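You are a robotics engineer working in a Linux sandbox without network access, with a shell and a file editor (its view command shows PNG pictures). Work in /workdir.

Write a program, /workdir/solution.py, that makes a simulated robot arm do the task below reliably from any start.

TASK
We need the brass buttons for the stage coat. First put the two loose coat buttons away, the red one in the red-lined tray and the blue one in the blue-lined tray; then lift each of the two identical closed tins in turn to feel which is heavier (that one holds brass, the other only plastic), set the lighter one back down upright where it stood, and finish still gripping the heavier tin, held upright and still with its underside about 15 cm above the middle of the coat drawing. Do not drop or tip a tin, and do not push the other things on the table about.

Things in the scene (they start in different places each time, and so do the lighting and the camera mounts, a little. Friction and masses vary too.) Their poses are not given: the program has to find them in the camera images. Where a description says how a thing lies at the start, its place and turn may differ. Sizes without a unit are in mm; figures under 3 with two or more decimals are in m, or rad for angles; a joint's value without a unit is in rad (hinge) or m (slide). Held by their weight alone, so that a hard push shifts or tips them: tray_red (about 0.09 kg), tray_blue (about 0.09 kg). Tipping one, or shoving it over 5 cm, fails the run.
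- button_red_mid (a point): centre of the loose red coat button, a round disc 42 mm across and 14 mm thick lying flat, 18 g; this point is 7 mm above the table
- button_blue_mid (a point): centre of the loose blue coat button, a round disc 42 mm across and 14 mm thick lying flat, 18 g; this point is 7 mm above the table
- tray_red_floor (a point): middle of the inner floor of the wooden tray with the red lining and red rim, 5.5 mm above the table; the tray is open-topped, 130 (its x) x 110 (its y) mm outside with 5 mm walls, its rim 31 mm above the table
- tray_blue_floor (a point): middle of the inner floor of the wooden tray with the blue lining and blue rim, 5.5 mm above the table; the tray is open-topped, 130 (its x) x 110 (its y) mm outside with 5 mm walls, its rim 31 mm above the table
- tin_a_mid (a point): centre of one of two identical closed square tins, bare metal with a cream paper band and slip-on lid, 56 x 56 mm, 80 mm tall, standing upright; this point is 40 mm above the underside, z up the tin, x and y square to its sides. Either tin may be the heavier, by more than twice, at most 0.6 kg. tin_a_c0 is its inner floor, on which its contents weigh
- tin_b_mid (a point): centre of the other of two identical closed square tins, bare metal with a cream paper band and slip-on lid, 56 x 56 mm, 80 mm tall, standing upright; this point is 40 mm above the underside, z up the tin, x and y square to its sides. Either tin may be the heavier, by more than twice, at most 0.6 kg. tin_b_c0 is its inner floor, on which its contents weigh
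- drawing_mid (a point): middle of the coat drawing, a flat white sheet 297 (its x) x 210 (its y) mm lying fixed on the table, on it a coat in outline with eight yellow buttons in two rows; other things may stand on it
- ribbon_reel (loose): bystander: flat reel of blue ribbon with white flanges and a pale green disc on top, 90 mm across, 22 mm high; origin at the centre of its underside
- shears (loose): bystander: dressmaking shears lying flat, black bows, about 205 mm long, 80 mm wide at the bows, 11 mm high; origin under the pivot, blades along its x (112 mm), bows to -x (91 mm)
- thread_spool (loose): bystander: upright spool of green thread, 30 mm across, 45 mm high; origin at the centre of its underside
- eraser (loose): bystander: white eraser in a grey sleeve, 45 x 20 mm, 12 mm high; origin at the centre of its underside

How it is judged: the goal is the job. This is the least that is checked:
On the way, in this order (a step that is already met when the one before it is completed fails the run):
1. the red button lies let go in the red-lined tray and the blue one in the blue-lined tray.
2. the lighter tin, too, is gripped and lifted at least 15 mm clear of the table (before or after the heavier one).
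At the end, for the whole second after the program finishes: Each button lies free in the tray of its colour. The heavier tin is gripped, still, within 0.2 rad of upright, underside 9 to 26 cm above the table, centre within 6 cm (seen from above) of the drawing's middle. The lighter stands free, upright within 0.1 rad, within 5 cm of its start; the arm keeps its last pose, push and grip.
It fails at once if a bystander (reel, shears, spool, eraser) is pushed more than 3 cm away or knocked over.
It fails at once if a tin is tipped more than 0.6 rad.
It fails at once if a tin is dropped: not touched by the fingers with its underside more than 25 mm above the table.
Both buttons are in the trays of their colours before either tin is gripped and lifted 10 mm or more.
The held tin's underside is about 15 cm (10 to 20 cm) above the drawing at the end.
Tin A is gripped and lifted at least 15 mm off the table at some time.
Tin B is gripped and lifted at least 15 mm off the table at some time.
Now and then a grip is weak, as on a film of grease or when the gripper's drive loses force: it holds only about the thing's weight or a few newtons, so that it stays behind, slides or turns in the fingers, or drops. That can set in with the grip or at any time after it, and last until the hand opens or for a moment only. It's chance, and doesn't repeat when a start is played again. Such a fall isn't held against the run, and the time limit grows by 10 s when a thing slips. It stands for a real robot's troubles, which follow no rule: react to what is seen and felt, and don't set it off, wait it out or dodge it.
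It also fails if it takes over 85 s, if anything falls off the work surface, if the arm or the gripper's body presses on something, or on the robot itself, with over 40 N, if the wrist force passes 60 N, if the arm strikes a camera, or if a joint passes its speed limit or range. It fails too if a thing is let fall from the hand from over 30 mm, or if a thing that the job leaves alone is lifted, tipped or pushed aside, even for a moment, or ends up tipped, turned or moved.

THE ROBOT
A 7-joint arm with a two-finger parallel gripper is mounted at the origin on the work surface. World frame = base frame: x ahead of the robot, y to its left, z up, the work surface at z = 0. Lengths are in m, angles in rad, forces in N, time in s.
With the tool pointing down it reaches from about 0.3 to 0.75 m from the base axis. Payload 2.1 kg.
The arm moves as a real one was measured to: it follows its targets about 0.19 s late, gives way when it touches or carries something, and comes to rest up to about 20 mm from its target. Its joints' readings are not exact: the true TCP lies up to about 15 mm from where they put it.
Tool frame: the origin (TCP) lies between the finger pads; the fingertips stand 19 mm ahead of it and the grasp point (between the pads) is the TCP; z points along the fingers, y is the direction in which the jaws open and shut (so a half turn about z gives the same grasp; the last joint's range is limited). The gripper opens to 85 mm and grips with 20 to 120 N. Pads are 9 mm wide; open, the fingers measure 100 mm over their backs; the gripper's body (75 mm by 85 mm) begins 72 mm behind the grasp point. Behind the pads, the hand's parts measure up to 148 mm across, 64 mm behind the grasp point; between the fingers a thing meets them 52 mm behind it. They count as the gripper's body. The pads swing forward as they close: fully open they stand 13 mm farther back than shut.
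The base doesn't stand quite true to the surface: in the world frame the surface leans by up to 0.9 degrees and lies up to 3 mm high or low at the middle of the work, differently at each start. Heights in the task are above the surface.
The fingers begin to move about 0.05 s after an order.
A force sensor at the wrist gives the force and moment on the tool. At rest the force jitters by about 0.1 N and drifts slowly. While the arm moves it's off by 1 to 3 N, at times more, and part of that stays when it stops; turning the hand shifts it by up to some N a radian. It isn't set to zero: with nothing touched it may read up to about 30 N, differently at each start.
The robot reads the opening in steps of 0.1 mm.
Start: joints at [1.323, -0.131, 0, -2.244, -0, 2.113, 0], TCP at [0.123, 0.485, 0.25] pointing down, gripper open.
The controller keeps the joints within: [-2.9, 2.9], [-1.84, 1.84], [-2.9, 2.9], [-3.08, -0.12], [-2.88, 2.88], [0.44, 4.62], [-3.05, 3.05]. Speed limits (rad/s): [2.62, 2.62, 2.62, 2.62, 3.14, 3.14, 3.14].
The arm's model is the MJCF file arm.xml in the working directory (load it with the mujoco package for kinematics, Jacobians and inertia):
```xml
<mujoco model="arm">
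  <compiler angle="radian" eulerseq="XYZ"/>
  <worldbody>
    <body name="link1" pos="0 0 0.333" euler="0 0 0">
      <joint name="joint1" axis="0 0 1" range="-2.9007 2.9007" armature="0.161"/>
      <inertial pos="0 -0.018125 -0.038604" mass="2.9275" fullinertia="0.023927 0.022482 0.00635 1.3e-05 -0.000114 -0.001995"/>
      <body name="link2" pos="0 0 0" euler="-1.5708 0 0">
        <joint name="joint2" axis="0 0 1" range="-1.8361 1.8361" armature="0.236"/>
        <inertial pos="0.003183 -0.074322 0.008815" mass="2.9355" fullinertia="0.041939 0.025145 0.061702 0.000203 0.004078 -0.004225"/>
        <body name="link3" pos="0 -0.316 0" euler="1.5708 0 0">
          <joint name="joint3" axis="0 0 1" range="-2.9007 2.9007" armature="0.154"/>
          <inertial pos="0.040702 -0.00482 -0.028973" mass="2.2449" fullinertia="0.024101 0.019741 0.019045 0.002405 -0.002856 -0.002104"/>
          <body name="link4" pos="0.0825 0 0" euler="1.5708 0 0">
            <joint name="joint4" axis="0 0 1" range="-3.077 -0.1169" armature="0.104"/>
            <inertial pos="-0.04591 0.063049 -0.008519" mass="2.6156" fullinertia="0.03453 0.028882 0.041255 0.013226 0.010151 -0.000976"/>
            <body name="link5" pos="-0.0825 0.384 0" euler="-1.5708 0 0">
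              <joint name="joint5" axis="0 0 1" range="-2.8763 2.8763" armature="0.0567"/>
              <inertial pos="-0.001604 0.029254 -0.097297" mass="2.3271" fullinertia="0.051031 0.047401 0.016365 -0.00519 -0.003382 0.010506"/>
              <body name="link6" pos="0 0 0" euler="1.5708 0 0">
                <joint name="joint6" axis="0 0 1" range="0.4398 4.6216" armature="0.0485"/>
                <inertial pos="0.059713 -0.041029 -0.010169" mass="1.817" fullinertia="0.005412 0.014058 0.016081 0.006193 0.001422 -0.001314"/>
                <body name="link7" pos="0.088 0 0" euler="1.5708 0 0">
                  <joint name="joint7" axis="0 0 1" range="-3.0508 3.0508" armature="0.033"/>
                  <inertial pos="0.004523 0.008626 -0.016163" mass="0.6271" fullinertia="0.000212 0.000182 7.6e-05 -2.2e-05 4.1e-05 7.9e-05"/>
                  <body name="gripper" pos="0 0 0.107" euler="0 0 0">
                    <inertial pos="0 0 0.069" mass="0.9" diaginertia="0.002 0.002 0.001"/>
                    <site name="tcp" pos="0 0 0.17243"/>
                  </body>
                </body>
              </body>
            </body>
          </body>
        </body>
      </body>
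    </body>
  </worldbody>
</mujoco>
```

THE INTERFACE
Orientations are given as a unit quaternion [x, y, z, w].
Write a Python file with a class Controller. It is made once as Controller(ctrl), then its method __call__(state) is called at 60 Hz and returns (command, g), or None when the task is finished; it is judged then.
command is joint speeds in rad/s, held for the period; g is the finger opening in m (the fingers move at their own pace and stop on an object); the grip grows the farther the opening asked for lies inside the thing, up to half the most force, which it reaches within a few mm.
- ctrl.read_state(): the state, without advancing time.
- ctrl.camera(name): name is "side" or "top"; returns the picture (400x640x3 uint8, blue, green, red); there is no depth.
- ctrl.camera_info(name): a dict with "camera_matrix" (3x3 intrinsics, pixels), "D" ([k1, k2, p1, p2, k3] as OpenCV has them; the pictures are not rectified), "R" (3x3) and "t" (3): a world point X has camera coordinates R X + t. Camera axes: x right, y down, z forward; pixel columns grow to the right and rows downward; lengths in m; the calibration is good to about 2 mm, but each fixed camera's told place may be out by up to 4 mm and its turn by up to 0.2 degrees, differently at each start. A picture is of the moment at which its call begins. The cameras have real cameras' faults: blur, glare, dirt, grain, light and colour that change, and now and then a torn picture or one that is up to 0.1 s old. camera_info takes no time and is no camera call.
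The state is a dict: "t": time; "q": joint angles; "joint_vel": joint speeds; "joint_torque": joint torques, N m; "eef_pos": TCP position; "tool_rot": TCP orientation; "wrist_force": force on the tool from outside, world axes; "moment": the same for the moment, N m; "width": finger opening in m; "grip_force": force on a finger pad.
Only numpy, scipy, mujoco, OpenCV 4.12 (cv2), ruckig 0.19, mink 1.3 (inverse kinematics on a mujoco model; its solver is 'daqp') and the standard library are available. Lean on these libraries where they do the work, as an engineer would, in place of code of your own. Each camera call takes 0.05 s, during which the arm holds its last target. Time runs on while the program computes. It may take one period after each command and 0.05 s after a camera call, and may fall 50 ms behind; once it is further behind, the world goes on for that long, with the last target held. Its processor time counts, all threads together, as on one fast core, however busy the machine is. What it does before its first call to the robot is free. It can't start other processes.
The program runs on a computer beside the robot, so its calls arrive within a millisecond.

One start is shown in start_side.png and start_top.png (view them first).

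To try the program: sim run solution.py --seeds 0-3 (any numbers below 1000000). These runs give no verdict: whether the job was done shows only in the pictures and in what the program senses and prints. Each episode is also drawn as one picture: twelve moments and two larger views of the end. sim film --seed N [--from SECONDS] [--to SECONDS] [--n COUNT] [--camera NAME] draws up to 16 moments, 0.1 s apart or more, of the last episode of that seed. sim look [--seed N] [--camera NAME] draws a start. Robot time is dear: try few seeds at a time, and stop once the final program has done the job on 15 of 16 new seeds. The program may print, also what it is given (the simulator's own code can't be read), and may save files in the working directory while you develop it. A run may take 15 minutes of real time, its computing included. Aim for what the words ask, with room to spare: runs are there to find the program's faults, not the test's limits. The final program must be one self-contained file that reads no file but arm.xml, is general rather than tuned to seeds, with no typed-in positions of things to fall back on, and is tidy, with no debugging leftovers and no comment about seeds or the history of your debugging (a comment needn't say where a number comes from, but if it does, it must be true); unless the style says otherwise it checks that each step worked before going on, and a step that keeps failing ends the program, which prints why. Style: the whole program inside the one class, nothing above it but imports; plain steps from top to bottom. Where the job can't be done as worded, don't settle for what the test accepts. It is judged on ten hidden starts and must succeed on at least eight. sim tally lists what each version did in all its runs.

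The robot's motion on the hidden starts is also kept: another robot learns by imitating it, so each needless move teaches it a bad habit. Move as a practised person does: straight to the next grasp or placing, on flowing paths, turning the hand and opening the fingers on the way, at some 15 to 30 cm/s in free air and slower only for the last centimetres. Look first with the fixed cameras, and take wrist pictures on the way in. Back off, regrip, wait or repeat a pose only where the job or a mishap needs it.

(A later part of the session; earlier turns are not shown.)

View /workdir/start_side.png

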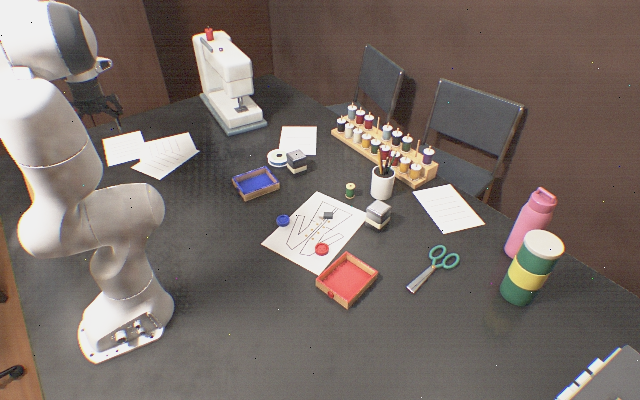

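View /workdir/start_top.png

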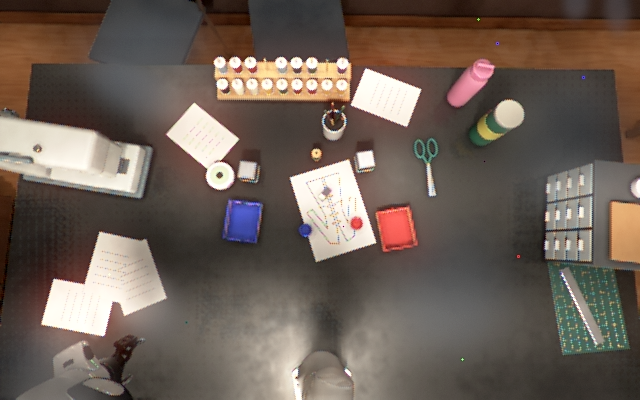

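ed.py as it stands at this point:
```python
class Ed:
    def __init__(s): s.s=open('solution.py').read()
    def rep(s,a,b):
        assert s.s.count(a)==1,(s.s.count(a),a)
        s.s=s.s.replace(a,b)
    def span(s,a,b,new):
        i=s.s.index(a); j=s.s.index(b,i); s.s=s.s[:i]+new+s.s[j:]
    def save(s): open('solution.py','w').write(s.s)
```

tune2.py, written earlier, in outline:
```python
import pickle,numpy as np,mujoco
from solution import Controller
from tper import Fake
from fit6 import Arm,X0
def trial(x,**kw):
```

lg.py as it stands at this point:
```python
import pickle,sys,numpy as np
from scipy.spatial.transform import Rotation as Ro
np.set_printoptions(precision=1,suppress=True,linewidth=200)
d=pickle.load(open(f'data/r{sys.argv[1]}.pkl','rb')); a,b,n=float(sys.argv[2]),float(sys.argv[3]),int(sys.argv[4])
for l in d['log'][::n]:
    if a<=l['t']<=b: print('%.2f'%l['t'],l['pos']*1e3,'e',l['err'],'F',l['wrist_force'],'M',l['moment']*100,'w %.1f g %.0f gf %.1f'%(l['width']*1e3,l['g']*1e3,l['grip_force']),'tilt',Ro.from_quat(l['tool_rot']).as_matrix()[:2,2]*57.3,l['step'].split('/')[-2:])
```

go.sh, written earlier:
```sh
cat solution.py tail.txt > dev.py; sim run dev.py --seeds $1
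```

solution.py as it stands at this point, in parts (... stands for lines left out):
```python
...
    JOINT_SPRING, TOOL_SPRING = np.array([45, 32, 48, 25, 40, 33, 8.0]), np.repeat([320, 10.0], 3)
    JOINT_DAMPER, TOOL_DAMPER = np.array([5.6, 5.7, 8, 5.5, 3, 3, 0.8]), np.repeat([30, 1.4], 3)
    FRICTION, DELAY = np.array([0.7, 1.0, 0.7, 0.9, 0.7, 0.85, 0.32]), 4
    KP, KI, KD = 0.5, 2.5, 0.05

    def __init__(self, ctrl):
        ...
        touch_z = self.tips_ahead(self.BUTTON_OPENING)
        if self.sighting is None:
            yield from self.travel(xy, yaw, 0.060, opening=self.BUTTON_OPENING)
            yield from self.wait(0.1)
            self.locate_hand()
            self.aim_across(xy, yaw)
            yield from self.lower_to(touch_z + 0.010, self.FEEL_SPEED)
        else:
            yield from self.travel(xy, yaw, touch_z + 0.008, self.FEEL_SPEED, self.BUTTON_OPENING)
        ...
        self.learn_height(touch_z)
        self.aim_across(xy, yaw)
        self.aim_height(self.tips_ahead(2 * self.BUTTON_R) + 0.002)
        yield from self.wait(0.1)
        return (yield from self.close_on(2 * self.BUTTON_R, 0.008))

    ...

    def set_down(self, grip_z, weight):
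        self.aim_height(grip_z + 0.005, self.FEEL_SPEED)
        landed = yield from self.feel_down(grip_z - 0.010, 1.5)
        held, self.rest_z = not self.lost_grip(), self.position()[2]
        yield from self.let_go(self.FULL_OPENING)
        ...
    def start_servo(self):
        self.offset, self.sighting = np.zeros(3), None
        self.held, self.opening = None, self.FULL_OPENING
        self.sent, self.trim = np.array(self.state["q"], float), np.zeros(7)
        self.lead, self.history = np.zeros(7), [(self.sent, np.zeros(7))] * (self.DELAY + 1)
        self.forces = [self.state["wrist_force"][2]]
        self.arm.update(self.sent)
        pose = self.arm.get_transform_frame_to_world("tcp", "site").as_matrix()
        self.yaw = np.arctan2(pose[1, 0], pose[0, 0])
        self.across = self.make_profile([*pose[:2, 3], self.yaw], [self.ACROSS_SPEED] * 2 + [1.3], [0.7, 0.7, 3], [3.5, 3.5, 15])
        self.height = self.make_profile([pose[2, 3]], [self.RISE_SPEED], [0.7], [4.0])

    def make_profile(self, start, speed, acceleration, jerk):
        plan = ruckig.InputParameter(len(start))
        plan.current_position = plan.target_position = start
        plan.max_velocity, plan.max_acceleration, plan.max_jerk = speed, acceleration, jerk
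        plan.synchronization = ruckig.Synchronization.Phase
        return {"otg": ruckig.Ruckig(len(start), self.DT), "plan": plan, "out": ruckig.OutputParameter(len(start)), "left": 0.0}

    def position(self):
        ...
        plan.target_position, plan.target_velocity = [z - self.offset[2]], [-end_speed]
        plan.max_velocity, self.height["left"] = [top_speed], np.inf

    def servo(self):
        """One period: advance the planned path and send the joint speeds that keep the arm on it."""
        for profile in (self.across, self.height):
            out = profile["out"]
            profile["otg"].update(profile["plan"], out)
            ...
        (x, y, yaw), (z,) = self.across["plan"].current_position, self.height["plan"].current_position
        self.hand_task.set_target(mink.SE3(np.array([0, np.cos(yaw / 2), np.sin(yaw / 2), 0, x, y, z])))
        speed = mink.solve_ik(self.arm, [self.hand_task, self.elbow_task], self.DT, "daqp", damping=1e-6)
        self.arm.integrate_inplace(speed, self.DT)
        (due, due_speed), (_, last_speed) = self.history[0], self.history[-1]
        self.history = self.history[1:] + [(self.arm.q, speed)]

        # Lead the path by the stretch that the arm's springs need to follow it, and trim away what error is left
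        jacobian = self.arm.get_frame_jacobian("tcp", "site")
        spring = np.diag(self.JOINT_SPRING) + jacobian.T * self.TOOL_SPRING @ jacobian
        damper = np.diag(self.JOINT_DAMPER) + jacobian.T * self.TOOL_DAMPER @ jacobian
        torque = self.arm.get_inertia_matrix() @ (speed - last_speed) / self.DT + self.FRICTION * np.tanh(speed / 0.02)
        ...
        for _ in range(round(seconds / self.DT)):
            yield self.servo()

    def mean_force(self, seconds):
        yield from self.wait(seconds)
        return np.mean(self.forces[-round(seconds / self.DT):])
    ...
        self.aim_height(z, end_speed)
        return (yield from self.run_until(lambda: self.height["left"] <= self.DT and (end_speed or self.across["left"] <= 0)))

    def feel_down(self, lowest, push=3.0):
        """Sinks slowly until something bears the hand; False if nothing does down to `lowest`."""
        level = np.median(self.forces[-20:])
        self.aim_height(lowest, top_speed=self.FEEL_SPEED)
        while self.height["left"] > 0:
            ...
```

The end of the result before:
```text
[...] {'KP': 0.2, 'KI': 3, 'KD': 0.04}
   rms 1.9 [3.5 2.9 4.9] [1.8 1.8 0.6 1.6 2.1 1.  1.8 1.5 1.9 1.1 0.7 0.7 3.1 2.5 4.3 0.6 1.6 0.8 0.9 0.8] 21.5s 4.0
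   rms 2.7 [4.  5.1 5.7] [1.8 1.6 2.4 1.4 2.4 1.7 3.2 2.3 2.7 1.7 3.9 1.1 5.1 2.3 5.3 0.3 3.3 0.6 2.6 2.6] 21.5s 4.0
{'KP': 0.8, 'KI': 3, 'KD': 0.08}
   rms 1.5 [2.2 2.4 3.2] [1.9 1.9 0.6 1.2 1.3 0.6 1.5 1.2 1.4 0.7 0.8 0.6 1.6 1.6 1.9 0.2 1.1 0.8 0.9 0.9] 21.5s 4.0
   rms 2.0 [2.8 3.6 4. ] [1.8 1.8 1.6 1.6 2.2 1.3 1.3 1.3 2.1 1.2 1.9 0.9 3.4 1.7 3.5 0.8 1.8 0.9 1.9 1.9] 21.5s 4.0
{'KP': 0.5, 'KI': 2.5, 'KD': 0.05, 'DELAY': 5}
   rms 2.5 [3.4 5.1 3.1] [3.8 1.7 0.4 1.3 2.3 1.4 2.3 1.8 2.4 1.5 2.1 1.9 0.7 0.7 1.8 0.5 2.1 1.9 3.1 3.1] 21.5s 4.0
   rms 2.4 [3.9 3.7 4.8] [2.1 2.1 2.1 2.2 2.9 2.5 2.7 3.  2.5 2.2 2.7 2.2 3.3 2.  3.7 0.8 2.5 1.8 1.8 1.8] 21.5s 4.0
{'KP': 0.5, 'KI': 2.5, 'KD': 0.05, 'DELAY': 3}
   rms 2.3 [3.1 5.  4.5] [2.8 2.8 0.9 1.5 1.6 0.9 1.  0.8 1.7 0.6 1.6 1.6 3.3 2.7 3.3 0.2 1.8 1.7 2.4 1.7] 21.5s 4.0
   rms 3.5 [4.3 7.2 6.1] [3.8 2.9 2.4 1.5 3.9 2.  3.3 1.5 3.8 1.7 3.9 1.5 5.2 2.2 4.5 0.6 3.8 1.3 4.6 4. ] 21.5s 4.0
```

```bash
cd /workdir; python - <<'E'
from ed import Ed
e=Ed()
e.rep("KP, KI, KD = 0.5, 2.5, 0.05","KP, KI, KD = 0.6, 2.5, 0.07")
e.span("        self.sent, self.trim =","    def make_profile",'''        self.forces = [self.state["wrist_force"][2]]
        self.sent = np.array(self.state["q"], float)
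        self.arm.update(self.sent)
        pose = self.arm.get_transform_frame_to_world("tcp", "site").as_matrix()
        self.yaw = np.arctan2(pose[1, 0], pose[0, 0])
        self.across = self.make_profile([*pose[:2, 3], self.yaw], [self.ACROSS_SPEED] * 2 + [1.3], [0.7, 0.7, 3], [3.5, 3.5, 15])
        self.height = self.make_profile([pose[2, 3]], [self.RISE_SPEED], [0.7], [4.0])
        for _ in range(3):
            self.follow_plan()
        self.lead, self.trim = np.zeros(7), self.sent - self.arm.q
        self.history = [(self.arm.q, np.zeros(7))] * (self.DELAY + 1)

''')
e.rep('''    def servo(self):
        """One period: advance the planned path and send the joint speeds that keep the arm on it."""
''','''    def follow_plan(self):
        """Moves the model arm one period along the planned path; returns its joint speeds."""
''')
e.rep('''        self.arm.integrate_inplace(speed, self.DT)
''','''        self.arm.integrate_inplace(speed, self.DT)
        return speed

    def servo(self):
        """The command for one period: the joint speeds that keep the real arm with the model."""
        speed = self.follow_plan()
''')
e.rep("            yield from self.wait(0.1)\n            self.locate_hand()","            yield from self.settle()\n            self.locate_hand()")
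e.rep("touch_z + 0.010, self.FEEL","touch_z + 0.014, self.FEEL")
e.rep("    def mean_force(",'''    def settle(self):
        for _ in range(round(0.5 / self.DT)):
            yield self.servo()
            if abs(self.state["joint_vel"][:6]).max() < 0.015 and not abs(self.history[0][1]).max() > 0.005:
                return

    def mean_force(''')
e.rep("push=3.0):","push=3.5):")
e.rep("level = np.median(self.forces[-20:])","level = np.median(self.forces[-40:])")
e.rep("grip_z - 0.010, 1.5)","grip_z - 0.010, 2.5)")
e.save()
s=open('tail.txt').read()
s=s.replace("def err(s): return (s.state['eef_pos']-np.r_[s.across['plan'].current_position[:2],s.height['plan'].current_position])*1e3","""def err(s):
        s.cf=getattr(s,'cf',None) or mink.Configuration(s.arm.model); s.cf.update(s.history[0][0])
        return (s.state['eef_pos']-s.cf.get_transform_frame_to_world('tcp','site').translation())*1e3""")
open('tail.txt','w').write(s)
E
python -c "
from tune2 import *
print(*trial(X0))"; sh go.sh 1
```

```text
rms 1.5 [2.4 2.6 3.1] [1.9 1.9 0.5 1.  1.4 1.  1.5 1.4 1.4 1.2 1.  0.6 1.8 1.8 2.3 0.2 1.3 0.9 0.9 0.9] 21.5s 0.68
seed 1: ran (26.98 s, 0.42 s of it while the program computed)
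  peaks (forces smoothed over 0.04 s; joint_speed as a share of its limit): {'wrist_N': 17.76, 'joint_speed': 0.34}
  printed:
    0.00 survey 0.76 tins [(array([ 636. , -212.3]), 13, 0.73), (array([648.8,  57.1]), 28, 0.61)] key 50183
    3.31 hand [-7.2 -8.   2.1] ('cap', array([-0.7, -8.3,  0. ]), 0.85, array([-0.6,  1.6]), 0.41) at [482.  166.3  58.9]
    4.61 feel True 0.38s z 18.3 w 70.0 gf 7
    4.61 touch offset [-4.2 -2.4 -5. ] err [-1.  -0.3  1. ]
    5.17 close True w 38.6 gf 60 yaw 0.52 err [-0.5 -0.2  3.5] [ 2.2 -0.7 -1.3] dF [ 4.   2.  -8.3]
    7.51 feel True 0.57s z 23.4 w 38.6 gf 61
    10.76 feel True 0.42s z 11.5 w 70.0 gf 7
    10.76 touch offset [-4.2 -2.4 -5.3] err [-1.   0.4  0.7]
    11.32 close True w 38.4 gf 60 yaw 0.00 err [-0.7  0.3  3.2] [ 0.6 -2.  -1.3] dF [ 3.4 -1.  -8.8]
    13.88 feel True 0.55s z 24.2 w 38.4 gf 60
    16.86 close True w 54.7 gf 66 yaw 0.24 err [-0.2  0.5  0.2] [0.9 0.1 1.9] dF [-0.4  0.1 -2.4]
    19.14 feel True 1.23s z 53.1 w 54.7 gf 66
    22.44 close True w 54.5 gf 67 yaw 0.49 err [-0.2 -0.7  0.2] [ 0.5 -0.1  1. ] dF [0.7 0.7 2. ]
    Done: the tins weigh 2.3 N and 5.4 N; holding the heavier.
    25.52 end [533.2  78.7 202.1] sheet [536.2  79.7] F 5.6
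seed 1 drawn, picture: /workdir/pics/film_21_1.png
1 run
```

View /workdir/pics/film_21_1.png

```bash
cd /workdir; python lg.py 50183 4.1 5.6 2 | cut -c1-150; echo; python lg.py 50183 16.1 19.8 3| cut -c1-190;  python lg.py 50183 22 26 6| cut -c1-150
```

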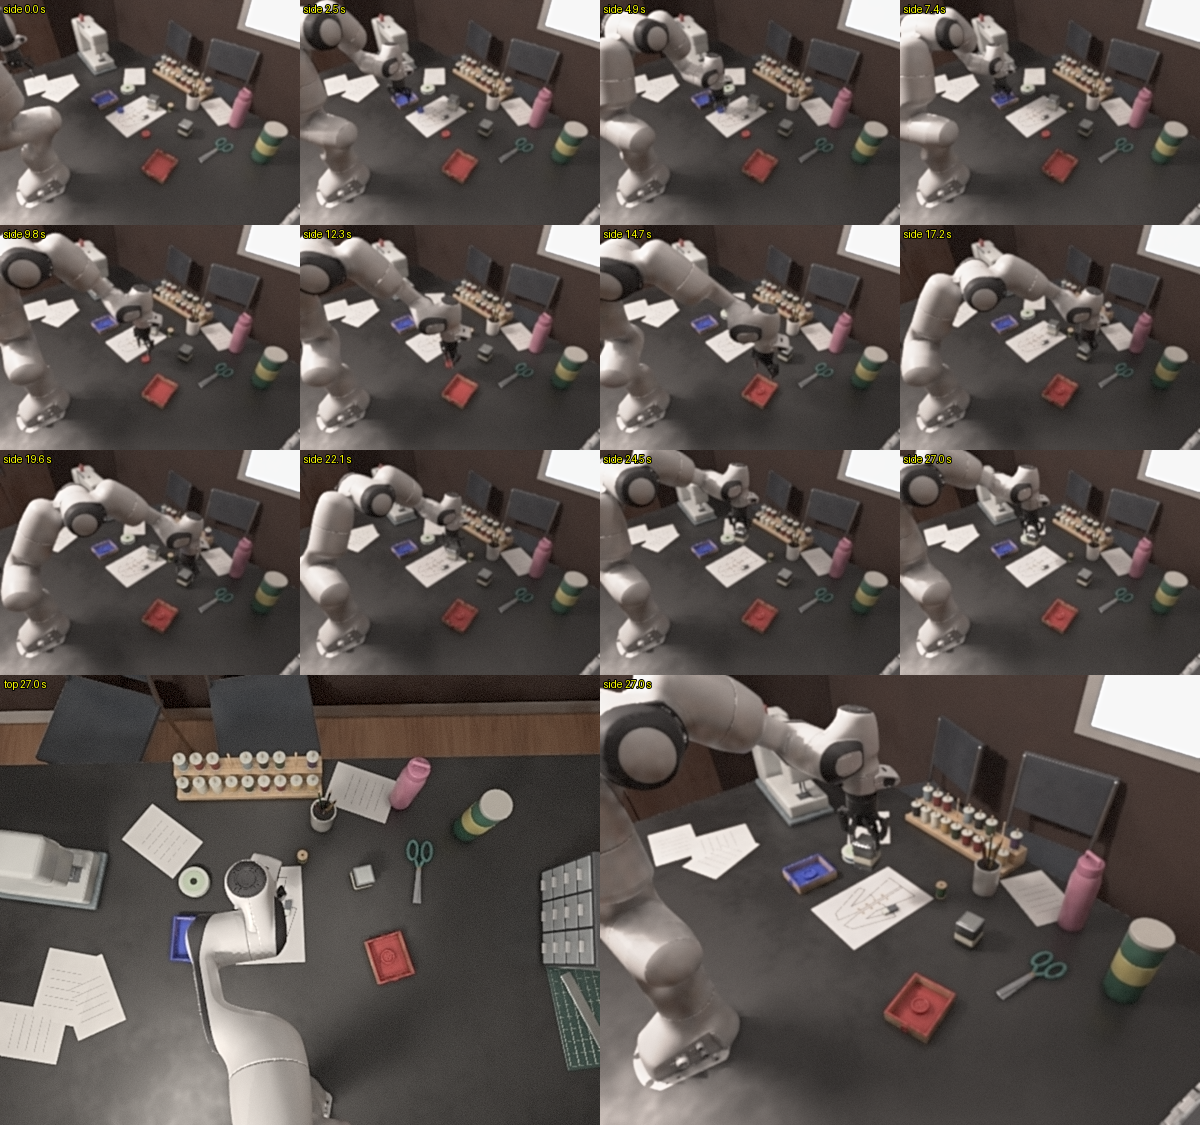

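```text
4.12 [480.9 165.9  31.9] e [-0.6 -0.1  0.7] F [-0.2 -4.7 -2.5] M [-1.3  2.7 -8.1] w 70.0 g 70 gf 0.0 tilt [0. 0.] ['lower_to', 'run_until']
4.16 [480.7 165.9  29.1] e [-0.8 -0.1 -0. ] F [ 0.  -4.2 -2.5] M [-0.3  3.6 -7.8] w 70.0 g 70 gf 0.0 tilt [-0.  0.] ['lower_to', 'run_until']
4.19 [480.7 165.9  27.1] e [-0.8 -0.1 -0.5] F [-0.5 -4.9 -2.9] M [-4.   2.7 -8.1] w 70.0 g 70 gf 0.0 tilt [0. 0.] ['lower_to', 'run_until']
4.22 [480.8 165.9  25.8] e [-0.7 -0.1 -0.7] F [-0.  -4.5 -3.1] M [-0.5  3.3 -6.1] w 70.0 g 70 gf 0.0 tilt [0.1 0. ] ['pick_button', 'feel_down']
4.26 [480.8 165.9  25. ] e [-0.7 -0.1 -0.6] F [-0.  -4.8 -2.3] M [-2.2  1.5 -7.4] w 70.0 g 70 gf 0.0 tilt [0.1 0. ] ['pick_button', 'feel_down']
4.29 [480.8 165.9  24.6] e [-0.7 -0.1 -0.2] F [-0.  -4.2 -1.9] M [-0.6  2.4 -6.8] w 70.0 g 70 gf 0.0 tilt [0.1 0. ] ['pick_button', 'feel_down']
4.33 [480.6 165.8  24.2] e [-0.8 -0.2  0.3] F [-0.1 -4.3 -1.8] M [-1.3  3.7 -7.8] w 70.0 g 70 gf 0.0 tilt [0. 0.] ['pick_button', 'feel_down']
4.36 [480.5 165.8  23.8] e [-0.9 -0.2  0.7] F [ 0.1 -4.4 -1.4] M [-1.8  2.2 -6.6] w 70.0 g 70 gf 0.0 tilt [0. 0.] ['pick_button', 'feel_down']
4.39 [480.5 165.8  23.3] e [-1.  -0.2  1.1] F [-0.4 -4.2 -1.3] M [ 0.1  2.5 -6.8] w 70.0 g 70 gf 0.0 tilt [0. 0.] ['pick_button', 'feel_down']
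4.42 [480.6 165.8  22.7] e [-0.9 -0.2  1.3] F [-0.1 -4.9 -1.3] M [-2.9  3.1 -6.5] w 70.0 g 70 gf 0.0 tilt [0.1 0. ] ['pick_button', 'feel_down']
4.46 [480.6 165.8  22. ] e [-0.9 -0.2  1.4] F [-0.2 -4.4 -1.5] M [-1.4  2.3 -7.1] w 70.0 g 70 gf 0.0 tilt [0.1 0. ] ['pick_button', 'feel_down']
4.49 [480.6 165.8  21.1] e [-0.9 -0.2  1.3] F [-0.1 -3.9 -1.5] M [-0.6  2.4 -7.3] w 70.0 g 70 gf 0.0 tilt [0.1 0. ] ['pick_button', 'feel_down']
4.53 [480.4 165.7  20.1] e [-1.1 -0.3  1.2] F [ 0.8 -4.1 -1.6] M [-1.   0.8 -6.8] w 70.0 g 70 gf 0.0 tilt [0.1 0. ] ['pick_button', 'feel_down']
4.56 [480.2 165.7  19.1] e [-1.3 -0.3  1. ] F [ 0.1 -4.3 -1.5] M [-0.1  3.7 -6.8] w 70.0 g 70 gf 0.0 tilt [0. 0.] ['pick_button', 'feel_down']
4.59 [480.2 165.7  18.2] e [-1.3 -0.3  0.9] F [-5.7 -7.8 21. ] M [-193.   126.3  -29.2] w 70.0 g 70 gf 12.7 tilt [0. 0.] ['pick_button', 'feel_down']
4.62 [483.5 171.3  11.3] e [-1.  -0.4  2. ] F [-0.3 -4.9 -0.2] M [-6.8  7.  -7.4] w 70.0 g 70 gf 0.2 tilt [0.1 0. ] ['pick_button', 'wait']
4.66 [483.9 171.4  11.3] e [-0.6 -0.2  2.8] F [-0.2 -4.5 -0.6] M [ -7.7  15.  -10.1] w 70.0 g 70 gf 0.4 tilt [0.1 0.1] ['pick_button', 'wait']
4.69 [484.  171.4  11.2] e [-0.5 -0.2  3.5] F [-4.  -5.7  7.5] M [-59.2 116.5 -23.1] w 70.0 g 70 gf 4.6 tilt [0.1 0.1] ['pick_button', 'wait']
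4.72 [484.  171.5  11.2] e [-0.4 -0.   4.1] F [-4.2 -6.1  8.8] M [-90.7 102.5 -20.9] w 70.0 g 67 gf 5.5 tilt [0.1 0.1] ['pick_button', 'close_on']
4.76 [484.  171.4  11.2] e [-0.2  0.3  4.5] F [-4.2 -4.9  8. ] M [-46.3 109.  -18.8] w 70.0 g 63 gf 5.1 tilt [0.1 0.1] ['pick_button', 'close_on']
4.79 [484.6 170.7  11.9] e [0.8 0.3 5.1] F [ -5.1 -11.   10.1] M [-272.6  134.8  -30.5] w 67.6 g 60 gf 5.7 tilt [0.2 0. ] ['pick_button', 'close_on']
4.83 [485.2 168.8  12.9] e [ 1.9 -0.6  5.5] F [ 0.8 -4.3 -1.8] M [-4.2 -9.4 -7.1] w 64.3 g 57 gf 0.0 tilt [0.3 0.1] ['pick_button', 'close_on']
4.86 [485.5 167.3  13.7] e [ 2.7 -1.1  5.1] F [ 1.4 -3.9 -0.9] M [ -0.1 -25.7  -6.1] w 60.9 g 53 gf 0.1 tilt [0.4 0.1] ['pick_button', 'close_on']
4.89 [485.5 166.   14.5] e [ 3.3 -1.4  4.4] F [ 0.1 -5.1 -2.2] M [-8.2  8.5 -6.6] w 57.6 g 50 gf 0.0 tilt [0.5 0.1] ['pick_button', 'close_on']
4.92 [485.3 165.1  15.2] e [ 3.4 -1.6  3.3] F [ 0.7 -5.  -1.4] M [-15.8 -21.   -6.2] w 54.3 g 47 gf 0.1 tilt [0.5 0.1] ['pick_button', 'close_on']
4.96 [485.1 164.7  15.9] e [ 3.5 -1.5  2.1] F [-0.7 -5.6 -2. ] M [-6.8  6.7 -8.4] w 50.9 g 43 gf 0.0 tilt [0.5 0.1] ['pick_button', 'close_on']
4.99 [484.8 164.7  16.4] e [ 3.3 -1.3  0.9] F [-0.3 -5.4 -1.1] M [-22.8  -6.   -7. ] w 47.6 g 40 gf 0.3 tilt [0.5 0.1] ['pick_button', 'close_on']
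5.03 [484.6 165.   16.9] e [ 3.2 -1.  -0.1] F [ 0.1 -4.7 -1.4] M [-5.1 -3.4 -6.4] w 44.3 g 37 gf 0.1 tilt [0.5 0.1] ['pick_button', 'close_on']
5.06 [484.5 165.2  17.3] e [ 3.  -0.8 -0.8] F [ 0.5 -6.1  1.4] M [-87.7 -28.3  -5.6] w 41.0 g 33 gf 13.9 tilt [0.5 0.1] ['pick_button', 'close_on']
5.09 [484.4 165.2  17.9] e [ 3.  -0.8 -0.9] F [ 0.4 -4.7 -0.9] M [ -9.5 -10.1  -6.2] w 38.6 g 30 gf 61.3 tilt [0.5 0.1] ['pick_button', 'close_on']
5.12 [484.1 165.2  18. ] e [ 2.6 -0.8 -1.1] F [ 0.1 -4.5 -1.3] M [ 0.1  2.7 -7.2] w 38.6 g 27 gf 60.2 tilt [0.4 0.1] ['pick_button', 'close_on']
5.16 [483.7 165.3  17.9] e [ 2.2 -0.7 -1.3] F [ 0.6 -4.8 -0.8] M [-20.6 -14.8  -5.5] w 38.6 g 23 gf 60.6 tilt [0.3 0.1] ['pick_button', 'close_on']
5.19 [483.7 165.4  17.9] e [ 2.2 -0.6 -1.3] F [ 0.1 -4.7 -0. ] M [-13.4  -7.8  -6.5] w 38.6 g 23 gf 60.6 tilt [0.3 0.1] ['travel', 'run_until']
5.22 [483.7 165.4  17.9] e [ 2.2 -0.6 -1.3] F [ 0.2 -4.2 -1.1] M [-7.1 -3.  -6.4] w 38.6 g 23 gf 60.5 tilt [0.3 0.1] ['travel', 'run_until']
5.26 [483.7 165.5  17.9] e [ 2.2 -0.5 -1.3] F [-0.1 -4.2 -1.2] M [-4.6  0.9 -6.7] w 38.6 g 23 gf 60.5 tilt [0.3 0.1] ['travel', 'run_until']
5.29 [483.7 165.5  17.9] e [ 2.2 -0.5 -1.5] F [-0.1 -4.5 -1. ] M [-10.   -1.3  -5.9] w 38.6 g 23 gf 60.5 tilt [0.3 0.1] ['travel', 'run_until']
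5.33 [483.7 165.5  18. ] e [ 2.2 -0.5 -1.9] F [-0.1 -4.4 -1.6] M [-2.9 -0.1 -6.9] w 38.6 g 23 gf 60.5 tilt [0.3 0.1] ['travel', 'run_until']
5.36 [483.6 165.6  18.2] e [ 2.1 -0.4 -2.6] F [ 0.  -4.5 -2.5] M [-2.3  1.  -7.6] w 38.6 g 23 gf 60.4 tilt [0.3 0.1] ['travel', 'run_until']
5.39 [483.3 165.6  18.7] e [ 1.8 -0.4 -3.6] F [-0.5 -4.5 -3.5] M [-1.4  4.  -6.7] w 38.6 g 23 gf 60.4 tilt [0.3 0.1] ['travel', 'run_until']
5.42 [483.  165.7  19.9] e [ 1.5 -0.3 -4.6] F [-0.2 -4.6 -3.9] M [-2.2  4.6 -5.6] w 38.6 g 23 gf 60.4 tilt [0.2 0.1] ['travel', 'run_until']
5.46 [482.9 165.8  22. ] e [ 1.4 -0.2 -5.5] F [-0.3 -4.5 -3.7] M [-0.7  4.6 -6.2] w 38.6 g 23 gf 60.4 tilt [0.2 0.1] ['travel', 'run_until']
5.49 [483.  166.   25.2] e [ 1.5 -0.  -6.1] F [ 0.1 -4.3 -3.6] M [-0.3  4.5 -6.8] w 38.6 g 23 gf 60.4 tilt [0.1 0.1] ['travel', 'run_until']
5.53 [483.2 166.2  29.3] e [ 1.7  0.2 -6.3] F [ 0.5 -4.5 -2.5] M [-2.   2.5 -7.1] w 38.6 g 23 gf 60.4 tilt [0.2 0.1] ['travel', 'run_until']
5.56 [483.3 166.3  34.2] e [ 1.9  0.2 -6.1] F [ 1.6 -4.5 -2.3] M [-0.1  2.1 -6.6] w 38.6 g 23 gf 60.4 tilt [0.2 0.1] ['travel', 'run_until']
5.59 [483.3 166.3  39.6] e [ 2.   0.2 -5.7] F [ 0.6 -3.7 -3. ] M [-2.4  1.3 -7.6] w 38.6 g 23 gf 60.4 tilt [0.1 0. ] ['travel', 'run_until']

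16.11 [ 635.8 -211.9   58.4] e [-0.2  0.5  0.2] F [-1.2 -5.2 -3.7] M [-2.4  0.4 -6.5] w 85.0 g 85 gf 0.0 tilt [0.1 0. ] ['travel', 'run_until']
16.16 [ 635.7 -211.8   54.6] e [-0.3  0.5 -0.2] F [-0.7 -3.6 -2.8] M [-1.3  3.7 -7. ] w 85.0 g 85 gf 0.0 tilt [0. 0.] ['travel', 'run_until']
16.21 [ 635.6 -211.8   52.6] e [-0.4  0.5 -0.3] F [-0.8 -4.2 -3.1] M [-1.6  4.2 -6.3] w 85.0 g 85 gf 0.0 tilt [0. 0.] ['travel', 'run_until']
16.26 [ 635.7 -211.8   52.1] e [-0.3  0.5 -0. ] F [-0.3 -4.2 -2.3] M [-2.3  3.1 -7.4] w 85.0 g 85 gf 0.0 tilt [0. 0.] ['mean_force', 'wait']
16.31 [ 635.8 -211.9   52.2] e [-0.2  0.5  0.2] F [-0.2 -4.1 -1.6] M [-1.7 -0.8 -7.1] w 85.0 g 85 gf 0.0 tilt [0.1 0. ] ['mean_force', 'wait']
16.36 [ 635.8 -211.9   52.2] e [-0.2  0.5  0.2] F [-0.5 -4.2 -2.1] M [-1.1  4.5 -6.8] w 85.0 g 85 gf 0.0 tilt [0.1 0. ] ['mean_force', 'wait']
16.41 [ 635.8 -211.9   52.2] e [-0.2  0.5  0.2] F [-0.5 -4.3 -1.6] M [-0.8  0.9 -7.8] w 85.0 g 83 gf 0.0 tilt [0.1 0. ] ['grip_tin', 'close_on']
16.46 [ 635.8 -211.9   52.2] e [-0.2  0.4  0.2] F [-0.5 -4.4 -2. ] M [-3.2  3.5 -8.9] w 85.0 g 78 gf 0.0 tilt [0.1 0. ] ['grip_tin', 'close_on']
16.51 [ 635.8 -211.9   52.2] e [-0.2  0.5  0.2] F [-0.5 -4.4 -2.1] M [-2.1  3.  -6.6] w 80.9 g 73 gf 0.0 tilt [0.1 0. ] ['grip_tin', 'close_on']
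16.56 [ 635.8 -211.9   52.2] e [-0.2  0.5  0.2] F [-0.4 -4.3 -2.3] M [-0.8  4.1 -6.7] w 75.9 g 68 gf 0.0 tilt [0.1 0. ] ['grip_tin', 'close_on']
16.61 [ 635.8 -211.9   52.2] e [-0.2  0.4  0.2] F [-0.5 -4.3 -2.1] M [-2.1  3.  -6.9] w 70.9 g 63 gf 0.0 tilt [0.1 0. ] ['grip_tin', 'close_on']
16.66 [ 635.8 -211.9   52.2] e [-0.2  0.4  0.2] F [-0.5 -4.6 -1.6] M [-6.4  3.1 -7.6] w 65.9 g 58 gf 0.1 tilt [0.1 0. ] ['grip_tin', 'close_on']
16.71 [ 635.9 -211.9   52.3] e [-0.1  0.4  0.3] F [-0.4 -4.4 -2. ] M [-8.3  1.9 -7.2] w 60.9 g 53 gf 0.0 tilt [0.1 0. ] ['grip_tin', 'close_on']
16.76 [ 635.9 -211.9   52.3] e [-0.1  0.4  0.3] F [-5.5 -1.5 18.2] M [ 50.5 114.9  -8.8] w 56.1 g 48 gf 15.8 tilt [0.1 0. ] ['grip_tin', 'close_on']
16.81 [ 636.9 -212.2   54. ] e [0.9 0.1 2. ] F [ 0.1 -3.9 -2.5] M [  4.6 -12.6  -8.5] w 54.7 g 43 gf 65.9 tilt [ 0.2 -0. ] ['grip_tin', 'close_on']
16.86 [ 636.9 -212.2   53.9] e [0.9 0.1 1.9] F [-0.9 -4.2 -4. ] M [ 0.5 17.5 -6.9] w 54.7 g 40 gf 66.0 tilt [ 0.2 -0. ] ['lower_to', 'run_until']
16.91 [ 636.5 -212.1   53. ] e [0.5 0.3 1. ] F [-2.7 -2.3 11.7] M [32.6 69.1 -9.6] w 54.7 g 40 gf 68.4 tilt [0.1 0. ] ['lower_to', 'run_until']
16.96 [ 636.6 -212.1   53. ] e [0.6 0.2 1. ] F [ 0.2 -4.6 -1.2] M [-13.   -4.7  -7.8] w 54.7 g 40 gf 66.7 tilt [ 0.2 -0. ] ['lower_to', 'run_until']
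17.01 [ 636.6 -212.1   53.1] e [0.6 0.2 0.4] F [-0.4 -4.4 -2.1] M [-13.9   5.9  -6.5] w 54.7 g 40 gf 66.5 tilt [ 0.2 -0. ] ['lower_to', 'run_until']
17.06 [ 636.7 -212.1   53.3] e [ 0.7  0.2 -0.9] F [-0.8 -4.5 -4.3] M [-3.1  6.3 -7.9] w 54.7 g 40 gf 66.2 tilt [ 0.2 -0. ] ['lower_to', 'run_until']
17.11 [ 637.  -212.2   54.1] e [ 1.   0.1 -3.1] F [-0.5 -4.2 -5. ] M [-2.3  3.5 -6.5] w 54.7 g 40 gf 66.2 tilt [ 0.2 -0. ] ['lower_to', 'run_until']
17.16 [ 637.1 -212.2   56.1] e [ 1.1  0.1 -5.1] F [-0.1 -3.7 -5. ] M [-4.8  2.6 -7.1] w 54.7 g 40 gf 66.2 tilt [ 0.3 -0. ] ['lower_to', 'run_until']
17.21 [ 636.8 -212.2   59.5] e [ 0.9  0.2 -6.2] F [-0.9 -3.7 -5.6] M [-2.4  4.6 -7.9] w 54.7 g 40 gf 66.2 tilt [ 0.2 -0. ] ['lower_to', 'run_until']
17.26 [ 636.6 -212.1   63.9] e [ 0.6  0.2 -6.3] F [-1.1 -5.1 -5.1] M [-2.6  6.8 -7.7] w 54.7 g 40 gf 66.2 tilt [0.1 0. ] ['lower_to', 'run_until']
17.31 [ 636.7 -212.1   68.9] e [ 0.7  0.2 -5.3] F [ 0.1 -4.6 -4.9] M [-3.   6.8 -5.6] w 54.7 g 40 gf 66.2 tilt [0. 0.] ['lower_to', 'run_until']
17.36 [ 637.  -212.2   73.5] e [ 1.   0.1 -3.8] F [-0.2 -5.2 -4.2] M [-3.8  2.  -7.2] w 54.7 g 40 gf 66.2 tilt [0.1 0. ] ['lower_to', 'run_until']
17.41 [ 637.2 -212.3   76.9] e [ 1.2  0.  -2.2] F [-0.4 -4.8 -3.1] M [-4.5 -0.1 -6.3] w 54.7 g 40 gf 66.2 tilt [0.1 0. ] ['lower_to', 'run_until']
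17.46 [ 637.  -212.2   78.5] e [ 1.   0.1 -1.2] F [-0.3 -4.3 -2.8] M [-2.6  4.8 -6.7] w 54.7 g 40 gf 66.2 tilt [0.1 0. ] ['weigh', 'wait']
17.51 [ 637.  -212.2   78.8] e [ 1.   0.1 -1.1] F [ 0.2 -4.4 -4. ] M [-6.5 -7.2 -7. ] w 54.7 g 40 gf 66.2 tilt [0.1 0. ] ['weigh', 'wait']
17.56 [ 636.9 -212.2   78.7] e [ 0.9  0.1 -1.2] F [-0.6 -4.2 -4.4] M [-3.4  4.2 -7.1] w 54.7 g 40 gf 66.2 tilt [0. 0.] ['weigh', 'wait']
17.61 [ 636.9 -212.2   78.7] e [ 0.9  0.1 -1.2] F [-0.6 -4.2 -3.8] M [-4.1  3.3 -7.8] w 54.7 g 40 gf 66.2 tilt [0. 0.] ['mean_force', 'wait']
17.66 [ 636.9 -212.2   78.7] e [ 0.9  0.1 -1.2] F [-0.6 -4.2 -4.4] M [-2.7  5.1 -7.5] w 54.7 g 40 gf 66.2 tilt [0. 0.] ['mean_force', 'wait']
17.71 [ 636.9 -212.2   78.7] e [ 0.9  0.1 -1.2] F [-0.3 -4.1 -4.1] M [-3.3  2.7 -7.9] w 54.7 g 40 gf 66.2 tilt [0. 0.] ['mean_force', 'wait']
17.76 [ 637.  -212.2   78.7] e [ 1.   0.1 -1.2] F [-0.4 -4.1 -4.1] M [-2.9  4.8 -6.9] w 54.7 g 40 gf 66.2 tilt [0. 0.] ['mean_force', 'wait']
17.81 [ 636.9 -212.2   78.7] e [ 0.9  0.1 -1.2] F [-0.4 -4.2 -3.9] M [-4.1  3.4 -7.1] w 54.7 g 40 gf 66.2 tilt [0. 0.] ['mean_force', 'wait']
17.86 [ 637.  -212.2   78.7] e [ 1.   0.1 -1.2] F [-0.1 -4.1 -3.9] M [-3.5  2.7 -7.5] w 54.7 g 40 gf 66.2 tilt [0. 0.] ['mean_force', 'wait']
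17.91 [ 637.  -212.2   78.7] e [ 1.   0.1 -1.2] F [-0.3 -4.2 -4.1] M [-4.1  4.  -7.4] w 54.7 g 40 gf 66.2 tilt [0. 0.] ['set_down', 'feel_down']
17.96 [ 636.9 -212.2   78.7] e [ 0.9  0.1 -1.2] F [-0.3 -4.1 -4.2] M [-3.7  2.9 -6.4] w 54.7 g 40 gf 66.2 tilt [0. 0.] ['set_down', 'feel_down']
18.01 [ 637.  -212.2   78.7] e [ 1.   0.1 -1.1] F [-0.5 -4.1 -4.2] M [-2.5  5.  -7.4] w 54.7 g 40 gf 66.2 tilt [0. 0.] ['set_down', 'feel_down']
18.06 [ 636.9 -212.2   78.7] e [ 0.9  0.1 -0.5] F [-0.2 -4.1 -3.8] M [-4.   1.8 -7.1] w 54.7 g 40 gf 66.2 tilt [0. 0.] ['set_down', 'feel_down']
18.11 [ 636.8 -212.2   78.4] e [0.8 0.2 0.3] F [ 0.  -4.1 -3.5] M [-5.2  0.8 -7.4] w 54.7 g 40 gf 66.2 tilt [0. 0.] ['set_down', 'feel_down']
18.16 [ 636.4 -212.    77.5] e [0.4 0.3 0.6] F [-0.3 -4.3 -3.7] M [-3.4  2.  -6.4] w 54.7 g 40 gf 66.2 tilt [-0.1  0.1] ['set_down', 'feel_down']
18.21 [ 635.8 -211.8   76.2] e [-0.2  0.5  0.6] F [-0.3 -4.  -4. ] M [-4.3  1.9 -7.5] w 54.7 g 40 gf 66.1 tilt [-0.2  0.1] ['set_down', 'feel_down']
18.26 [ 635.3 -211.7   74.9] e [-0.7  0.7  0.5] F [ 0.1 -4.1 -3.8] M [-2.8  3.3 -7.8] w 54.7 g 40 gf 66.1 tilt [-0.3  0.1] ['set_down', 'feel_down']
18.31 [ 635.  -211.6   73.6] e [-1.   0.8  0.5] F [-0.3 -4.1 -4.4] M [-2.8  5.3 -6.5] w 54.7 g 40 gf 66.1 tilt [-0.4  0.2] ['set_down', 'feel_down']
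18.36 [ 635.  -211.6   72.5] e [-1.   0.8  0.6] F [-0.4 -4.3 -3.9] M [-4.   2.6 -7. ] w 54.7 g 40 gf 66.1 tilt [-0.4  0.2] ['set_down', 'feel_down']
18.41 [ 635.2 -211.6   71.3] e [-0.8  0.7  0.7] F [ 0.1 -4.7 -3.9] M [-4.8  1.9 -6.5] w 54.7 g 40 gf 66.1 tilt [-0.3  0.1] ['set_down', 'feel_down']
18.46 [ 635.3 -211.7   70.1] e [-0.7  0.7  0.7] F [-0.5 -4.5 -3.7] M [-3.6  1.1 -8. ] w 54.7 g 40 gf 66.1 tilt [-0.3  0.1] ['set_down', 'feel_down']
18.51 [ 635.3 -211.7   68.8] e [-0.7  0.7  0.7] F [-0.7 -4.2 -3.9] M [-3.9  3.5 -6.8] w 54.7 g 40 gf 66.1 tilt [-0.3  0.1] ['set_down', 'feel_down']
18.56 [ 635.3 -211.7   67.5] e [-0.7  0.7  0.6] F [-0.7 -4.5 -3.9] M [-2.   3.6 -7.5] w 54.7 g 40 gf 66.1 tilt [-0.3  0.1] ['set_down', 'feel_down']
18.61 [ 635.5 -211.7   66.2] e [-0.5  0.6  0.6] F [-0.3 -4.  -3.9] M [-4.8  2.6 -7.5] w 54.7 g 40 gf 66.1 tilt [-0.3  0.1] ['set_down', 'feel_down']
18.66 [ 635.6 -211.8   64.9] e [-0.4  0.6  0.5] F [-0.3 -4.4 -4. ] M [-3.7  2.5 -7.1] w 54.7 g 40 gf 66.1 tilt [-0.2  0.1] ['set_down', 'feel_down']
18.71 [ 635.6 -211.8   63.6] e [-0.4  0.6  0.5] F [-0.4 -4.9 -3.9] M [-4.7  2.2 -7.2] w 54.7 g 40 gf 66.1 tilt [-0.2  0.1] ['set_down', 'feel_down']
18.76 [ 635.7 -211.8   62.3] e [-0.3  0.5  0.5] F [-0.4 -4.3 -3.7] M [-3.6  1.6 -6.1] w 54.7 g 40 gf 66.1 tilt [-0.2  0.1] ['set_down', 'feel_down']
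18.81 [ 635.8 -211.8   61.1] e [-0.2  0.5  0.5] F [-0.3 -4.3 -4. ] M [-4.3  3.3 -6.6] w 54.7 g 40 gf 66.1 tilt [-0.2  0.1] ['set_down', 'feel_down']
18.86 [ 635.9 -211.8   59.8] e [-0.1  0.5  0.5] F [-0.5 -4.2 -3.5] M [-4.   2.7 -7.3] w 54.7 g 40 gf 66.1 tilt [-0.1  0.1] ['set_down', 'feel_down']
18.91 [ 636.  -211.9   58.6] e [-0.   0.5  0.5] F [-0.2 -4.7 -4. ] M [-3.6  2.2 -6.5] w 54.7 g 40 gf 66.1 tilt [-0.1  0.1] ['set_down', 'feel_down']
18.96 [ 636.  -211.9   57.3] e [-0.   0.4  0.5] F [-0.3 -4.4 -4.1] M [-3.5  4.6 -7.4] w 54.7 g 40 gf 66.1 tilt [-0.1  0.1] ['set_down', 'feel_down']
19.01 [ 636.  -211.9   56.1] e [0.  0.4 0.5] F [-0.6 -4.3 -3.9] M [-3.   2.4 -7.3] w 54.7 g 40 gf 66.1 tilt [-0.1  0.1] ['set_down', 'feel_down']
19.06 [ 636.1 -211.9   54.8] e [0.1 0.4 0.5] F [-0.7 -4.4 -4.3] M [-3.7  2.8 -8.1] w 54.7 g 40 gf 66.1 tilt [-0.1  0.1] ['set_down', 'feel_down']
19.11 [ 636.1 -211.9   53.6] e [0.1 0.4 0.5] F [-0.6 -4.5 -4.3] M [-4.1  2.9 -7. ] w 54.7 g 40 gf 66.2 tilt [-0.1  0.1] ['set_down', 'feel_down']
19.16 [ 636.6 -212.1   53.1] e [0.6 0.2 1.3] F [-0.6 -4.6 -3.1] M [-2.6  1.8 -7.1] w 54.7 g 85 gf 66.2 tilt [0. 0.] ['set_down', 'let_go']
19.21 [ 636.9 -212.2   53.1] e [0.9 0.1 2.5] F [-0.3 -4.3 -3.1] M [ 0.9 -2.2 -6.7] w 56.0 g 85 gf 15.2 tilt [0.1 0. ] ['set_down', 'let_go']
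19.26 [ 636.9 -212.2   52.6] e [0.9 0.1 3.1] F [-0.3 -4.6 -1.8] M [-0.2  4.2 -6.7] w 63.1 g 85 gf 0.0 tilt [0.1 0. ] ['set_down', 'let_go']
19.31 [ 636.9 -212.2   52.2] e [0.9 0.1 3. ] F [-0.1 -4.5 -2. ] M [-1.2  2.9 -6.8] w 70.5 g 85 gf 0.0 tilt [0.1 0. ] ['set_down', 'let_go']
19.36 [ 636.9 -212.2   52.1] e [0.9 0.2 2.4] F [ 0.  -4.4 -1.9] M [-1.3 -1.9 -7.9] w 78.1 g 85 gf 0.0 tilt [0.1 0. ] ['set_down', 'let_go']
19.41 [ 637.1 -212.2   52.8] e [1.1 0.1 1.9] F [-0.2 -4.5 -2. ] M [-2.3  2.6 -7.5] w 84.4 g 85 gf 0.0 tilt [0.1 0. ] ['travel', 'run_until']
19.46 [ 637.5 -212.4   53.9] e [ 1.5 -0.1  1.7] F [-0.3 -4.5 -1.9] M [-2.   7.3 -6.6] w 85.0 g 85 gf 0.0 tilt [ 0.2 -0. ] ['travel', 'run_until']
19.51 [ 638.  -212.5   55.1] e [ 2.  -0.2  1.4] F [-0.3 -4.1 -2. ] M [-1.2  4.7 -6.7] w 85.0 g 85 gf 0.0 tilt [ 0.3 -0.1] ['travel', 'run_until']
19.56 [ 638.6 -212.7   56.5] e [ 2.6 -0.4  0.7] F [-0.2 -4.5 -2.8] M [-1.6  3.4 -7.6] w 85.0 g 85 gf 0.0 tilt [ 0.4 -0.1] ['travel', 'run_until']
19.61 [ 639.  -212.9   58.8] e [ 3.  -0.6 -0.6] F [-0.6 -4.5 -2.7] M [-0.6  1.2 -6.7] w 85.0 g 85 gf 0.0 tilt [ 0.5 -0.1] ['travel', 'run_until']
19.66 [ 639.1 -212.9   62.4] e [ 3.1 -0.6 -2.1] F [-1.5 -4.7 -2.8] M [-1.7  2.8 -7.1] w 85.0 g 85 gf 0.0 tilt [ 0.6 -0.1] ['travel', 'run_until']
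19.71 [ 638.7 -212.8   67.9] e [ 2.7 -0.4 -3.4] F [-1.  -5.3 -2.7] M [-1.8  4.2 -6.3] w 85.0 g 85 gf 0.0 tilt [ 0.5 -0.1] ['travel', 'run_until']
19.76 [ 638.1 -212.6   75.4] e [ 2.1 -0.3 -3.9] F [ 0.4 -5.  -2.2] M [-1.3  5.2 -7.4] w 85.0 g 85 gf 0.0 tilt [ 0.4 -0.1] ['travel', 'run_until']
22.06 [648.6  56.6  52.2] e [-0.2 -0.5  0.2] F [-0.2 -4.4 -2.1] M [-1.8  2.3 -5.9] w 82.5 g 75 gf 0.0 tilt [0. 0.] ['grip_tin', 'close_on']
22.16 [648.6  56.7  52.2] e [-0.2 -0.4  0.2] F [-0.  -4.3 -2. ] M [-2.2  1.3 -6.9] w 72.6 g 65 gf 0.0 tilt [0. 0.] ['grip_tin', 'close_on']
22.26 [648.6  56.8  52.2] e [-0.2 -0.3  0.2] F [ 0.1 -4.1 -2.1] M [-3.1  1.7 -7.5] w 62.6 g 55 gf 0.0 tilt [0. 0.] ['grip_tin', 'close_on']
22.36 [649.5  56.7  53.5] e [ 0.7 -0.4  1.5] F [ 0.6 -3.9 -4.4] M [  9.2 -14.4  -7.2] w 54.5 g 45 gf 66.7 tilt [0.2 0. ] ['grip_tin', 'close_on']
22.46 [649.3  57.1  53. ] e [0.5 0.  1. ] F [ 0.5 -5.2 -0.8] M [-48.3 -15.1  -7.5] w 54.5 g 38 gf 67.7 tilt [0.1 0. ] ['lower_to', 'run_until']
22.56 [649.3  57.2  53.1] e [0.5 0.1 0.9] F [-0.3 -4.7 -0. ] M [-24.8   8.5  -6.7] w 54.5 g 38 gf 67.6 tilt [0.1 0. ] ['lower_to', 'run_until']
22.66 [649.4  57.2  53.3] e [ 0.6  0.1 -1.7] F [-0.2 -4.5 -6.8] M [-8.   5.7 -6.6] w 54.5 g 38 gf 66.9 tilt [0.1 0. ] ['lower_to', 'run_until']
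22.76 [648.8  57.2  54.9] e [ 0.   0.1 -7.7] F [-0.1 -4.5 -7.7] M [-6.3  2.5 -7.4] w 54.5 g 38 gf 66.8 tilt [0. 0.] ['lower_to', 'run_until']
22.86 [647.9  57.1  60.9] e [ -0.9  -0.  -10.5] F [ 0.3 -3.9 -7.4] M [-6.   8.2 -7.5] w 54.5 g 38 gf 66.8 tilt [-0.2  0. ] ['lower_to', 'run_until']
22.96 [648.4  57.1  69.5] e [-0.4  0.  -8. ] F [ 0.3 -4.  -5.6] M [-6.1  1.7 -6.3] w 54.5 g 38 gf 66.8 tilt [-0.2  0. ] ['lower_to', 'run_until']
23.06 [648.9  57.2  74.6] e [ 0.1  0.1 -4.4] F [-0.5 -4.2 -6.3] M [-7.   7.7 -6.7] w 54.5 g 38 gf 66.8 tilt [-0.1  0. ] ['weigh', 'wait']
23.16 [649.1  57.2  75.1] e [ 0.3  0.1 -3.9] F [-0.5 -4.5 -7.7] M [-7.6 14.5 -6.3] w 54.5 g 38 gf 66.9 tilt [-0.1  0. ] ['weigh', 'wait']
23.26 [649.1  57.2  75.1] e [ 0.3  0.1 -3.9] F [-0.2 -4.3 -7.6] M [-6.5  8.5 -6.6] w 54.5 g 38 gf 66.9 tilt [-0.1  0. ] ['mean_force', 'wait']
23.36 [649.1  57.2  75.1] e [ 0.3  0.1 -3.9] F [-0.4 -4.1 -7.3] M [-6.8  6.1 -7.7] w 54.5 g 38 gf 66.9 tilt [-0.1  0. ] ['mean_force', 'wait']
23.46 [649.1  57.2  75.1] e [ 0.3  0.1 -3.9] F [-0.3 -4.2 -7.3] M [-6.8  6.  -6.6] w 54.5 g 38 gf 66.9 tilt [-0.1  0. ] ['mean_force', 'wait']
23.56 [649.2  57.2  75.2] e [ 0.4  0.1 -3.8] F [-0.4 -4.2 -7.3] M [-5.5  5.6 -6.6] w 54.5 g 38 gf 66.9 tilt [-0.1  0. ] ['travel', 'run_until']
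23.66 [649.5  57.2  76.2] e [ 0.7  0.1 -4. ] F [-0.5 -4.7 -8.1] M [-7.3  3.6 -8.1] w 54.5 g 38 gf 66.9 tilt [-0.  0.] ['travel', 'run_until']
23.76 [649.4  57.2  81.4] e [ 0.6  0.1 -4.4] F [ 0.  -4.4 -8.7] M [-6.   1.7 -8. ] w 54.5 g 38 gf 66.9 tilt [0. 0.] ['travel', 'run_until']
23.86 [648.7  57.2  94.2] e [-0.1  0.  -4. ] F [-1.2 -4.  -8.5] M [-6.4  7.7 -7.5] w 54.5 g 38 gf 66.9 tilt [-0.  0.] ['travel', 'run_until']
23.96 [648.8  57.2 112.8] e [-0.   0.1 -2.3] F [ 0.4 -3.4 -7.5] M [-6.6  2.  -5.7] w 54.5 g 38 gf 66.9 tilt [-0.  0.] ['travel', 'run_until']
24.06 [648.2  57.2 132.2] e [ 0.4 -0.1 -0.9] F [ 0.2 -4.  -7.4] M [-9.7 -1.3 -5.8] w 54.5 g 38 gf 66.9 tilt [-0.  0.] ['travel', 'run_until']
24.16 [645.8  58.5 150.1] e [ 2.9  0.2 -1.1] F [ 0.4 -4.9 -6.8] M [-14.7 -14.2  -7.5] w 54.5 g 38 gf 66.9 tilt [0.1 0. ] ['travel', 'run_until']
24.26 [637.4  62.  167.6] e [ 6.2  1.3 -1.5] F [ 2.5 -4.9 -6.1] M [ -9.9 -22.2  -8. ] w 54.5 g 38 gf 66.8 tilt [0.4 0.1] ['travel', 'run_until']
24.36 [620.   66.4 184.7] e [ 6.9  2.2 -0.8] F [ 1.3 -5.7 -7. ] M [ -5.6 -10.3  -7.8] w 54.5 g 38 gf 66.8 tilt [0.3 0.1] ['travel', 'run_until']
24.46 [597.   70.5 198. ] e [5.2 2.  1.2] F [ 1.5 -4.7 -4.3] M [ -2.8 -10.9  -8.9] w 54.5 g 38 gf 66.8 tilt [0.2 0. ] ['travel', 'run_until']
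24.56 [570.9  73.6 202.9] e [0.5 0.8 1.5] F [-2.5 -4.1 -6.2] M [-4.3 19.  -7.2] w 54.5 g 38 gf 66.8 tilt [-0.3 -0. ] ['travel', 'run_until']
24.66 [549.6  76.2 201.4] e [-3.2 -0.1 -0.5] F [-1.9 -3.3 -7.9] M [-4.5 22.5 -6.7] w 54.5 g 38 gf 66.8 tilt [-0.5 -0.1] ['travel', 'run_until']
24.76 [535.5  78.  199. ] e [-6.1 -0.7 -3. ] F [-0.6 -3.4 -9. ] M [-2.  26.  -6.5] w 54.5 g 38 gf 66.8 tilt [-0.7 -0.1] ['travel', 'run_until']
24.86 [529.9  78.6 198.5] e [-7.1 -1.  -3.5] F [-1.2 -4.3 -7.3] M [-3.4 19.3 -5.6] w 54.5 g 38 gf 66.8 tilt [-0.8 -0.1] ['travel', 'run_until']
24.96 [530.2  78.4 199. ] e [-6.  -1.3 -3. ] F [ 0.4 -4.3 -7. ] M [-6.5 -5.9 -7. ] w 54.5 g 38 gf 66.9 tilt [-0.7 -0.1] ['show', 'wait']
25.06 [530.4  78.3 199.2] e [-5.8 -1.4 -2.8] F [-0.3 -4.1 -7.6] M [-4.8  3.  -6.7] w 54.5 g 38 gf 66.9 tilt [-0.6 -0.1] ['show', 'wait']
25.16 [531.3  78.4 200.2] e [-4.9 -1.3 -1.8] F [ 0.2 -4.1 -7.2] M [-3.9  1.3 -6.6] w 54.5 g 38 gf 66.8 tilt [-0.5 -0.1] ['show', 'wait']
25.26 [532.2  78.6 201.1] e [-4.  -1.2 -0.9] F [ 0.  -4.4 -7. ] M [-6.   0.3 -6.2] w 54.5 g 38 gf 66.8 tilt [-0.4 -0. ] ['mean_force', 'wait']
25.36 [532.7  78.6 201.6] e [-3.5 -1.1 -0.4] F [-0.2 -4.3 -7.3] M [-7.5  1.2 -6.5] w 54.5 g 38 gf 66.8 tilt [-0.3 -0. ] ['mean_force', 'wait']
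25.46 [533.   78.7 201.9] e [-3.2 -1.  -0.1] F [-0.3 -4.5 -7.3] M [-7.2  2.2 -7.2] w 54.5 g 38 gf 66.8 tilt [-0.3 -0. ] ['mean_force', 'wait']
```

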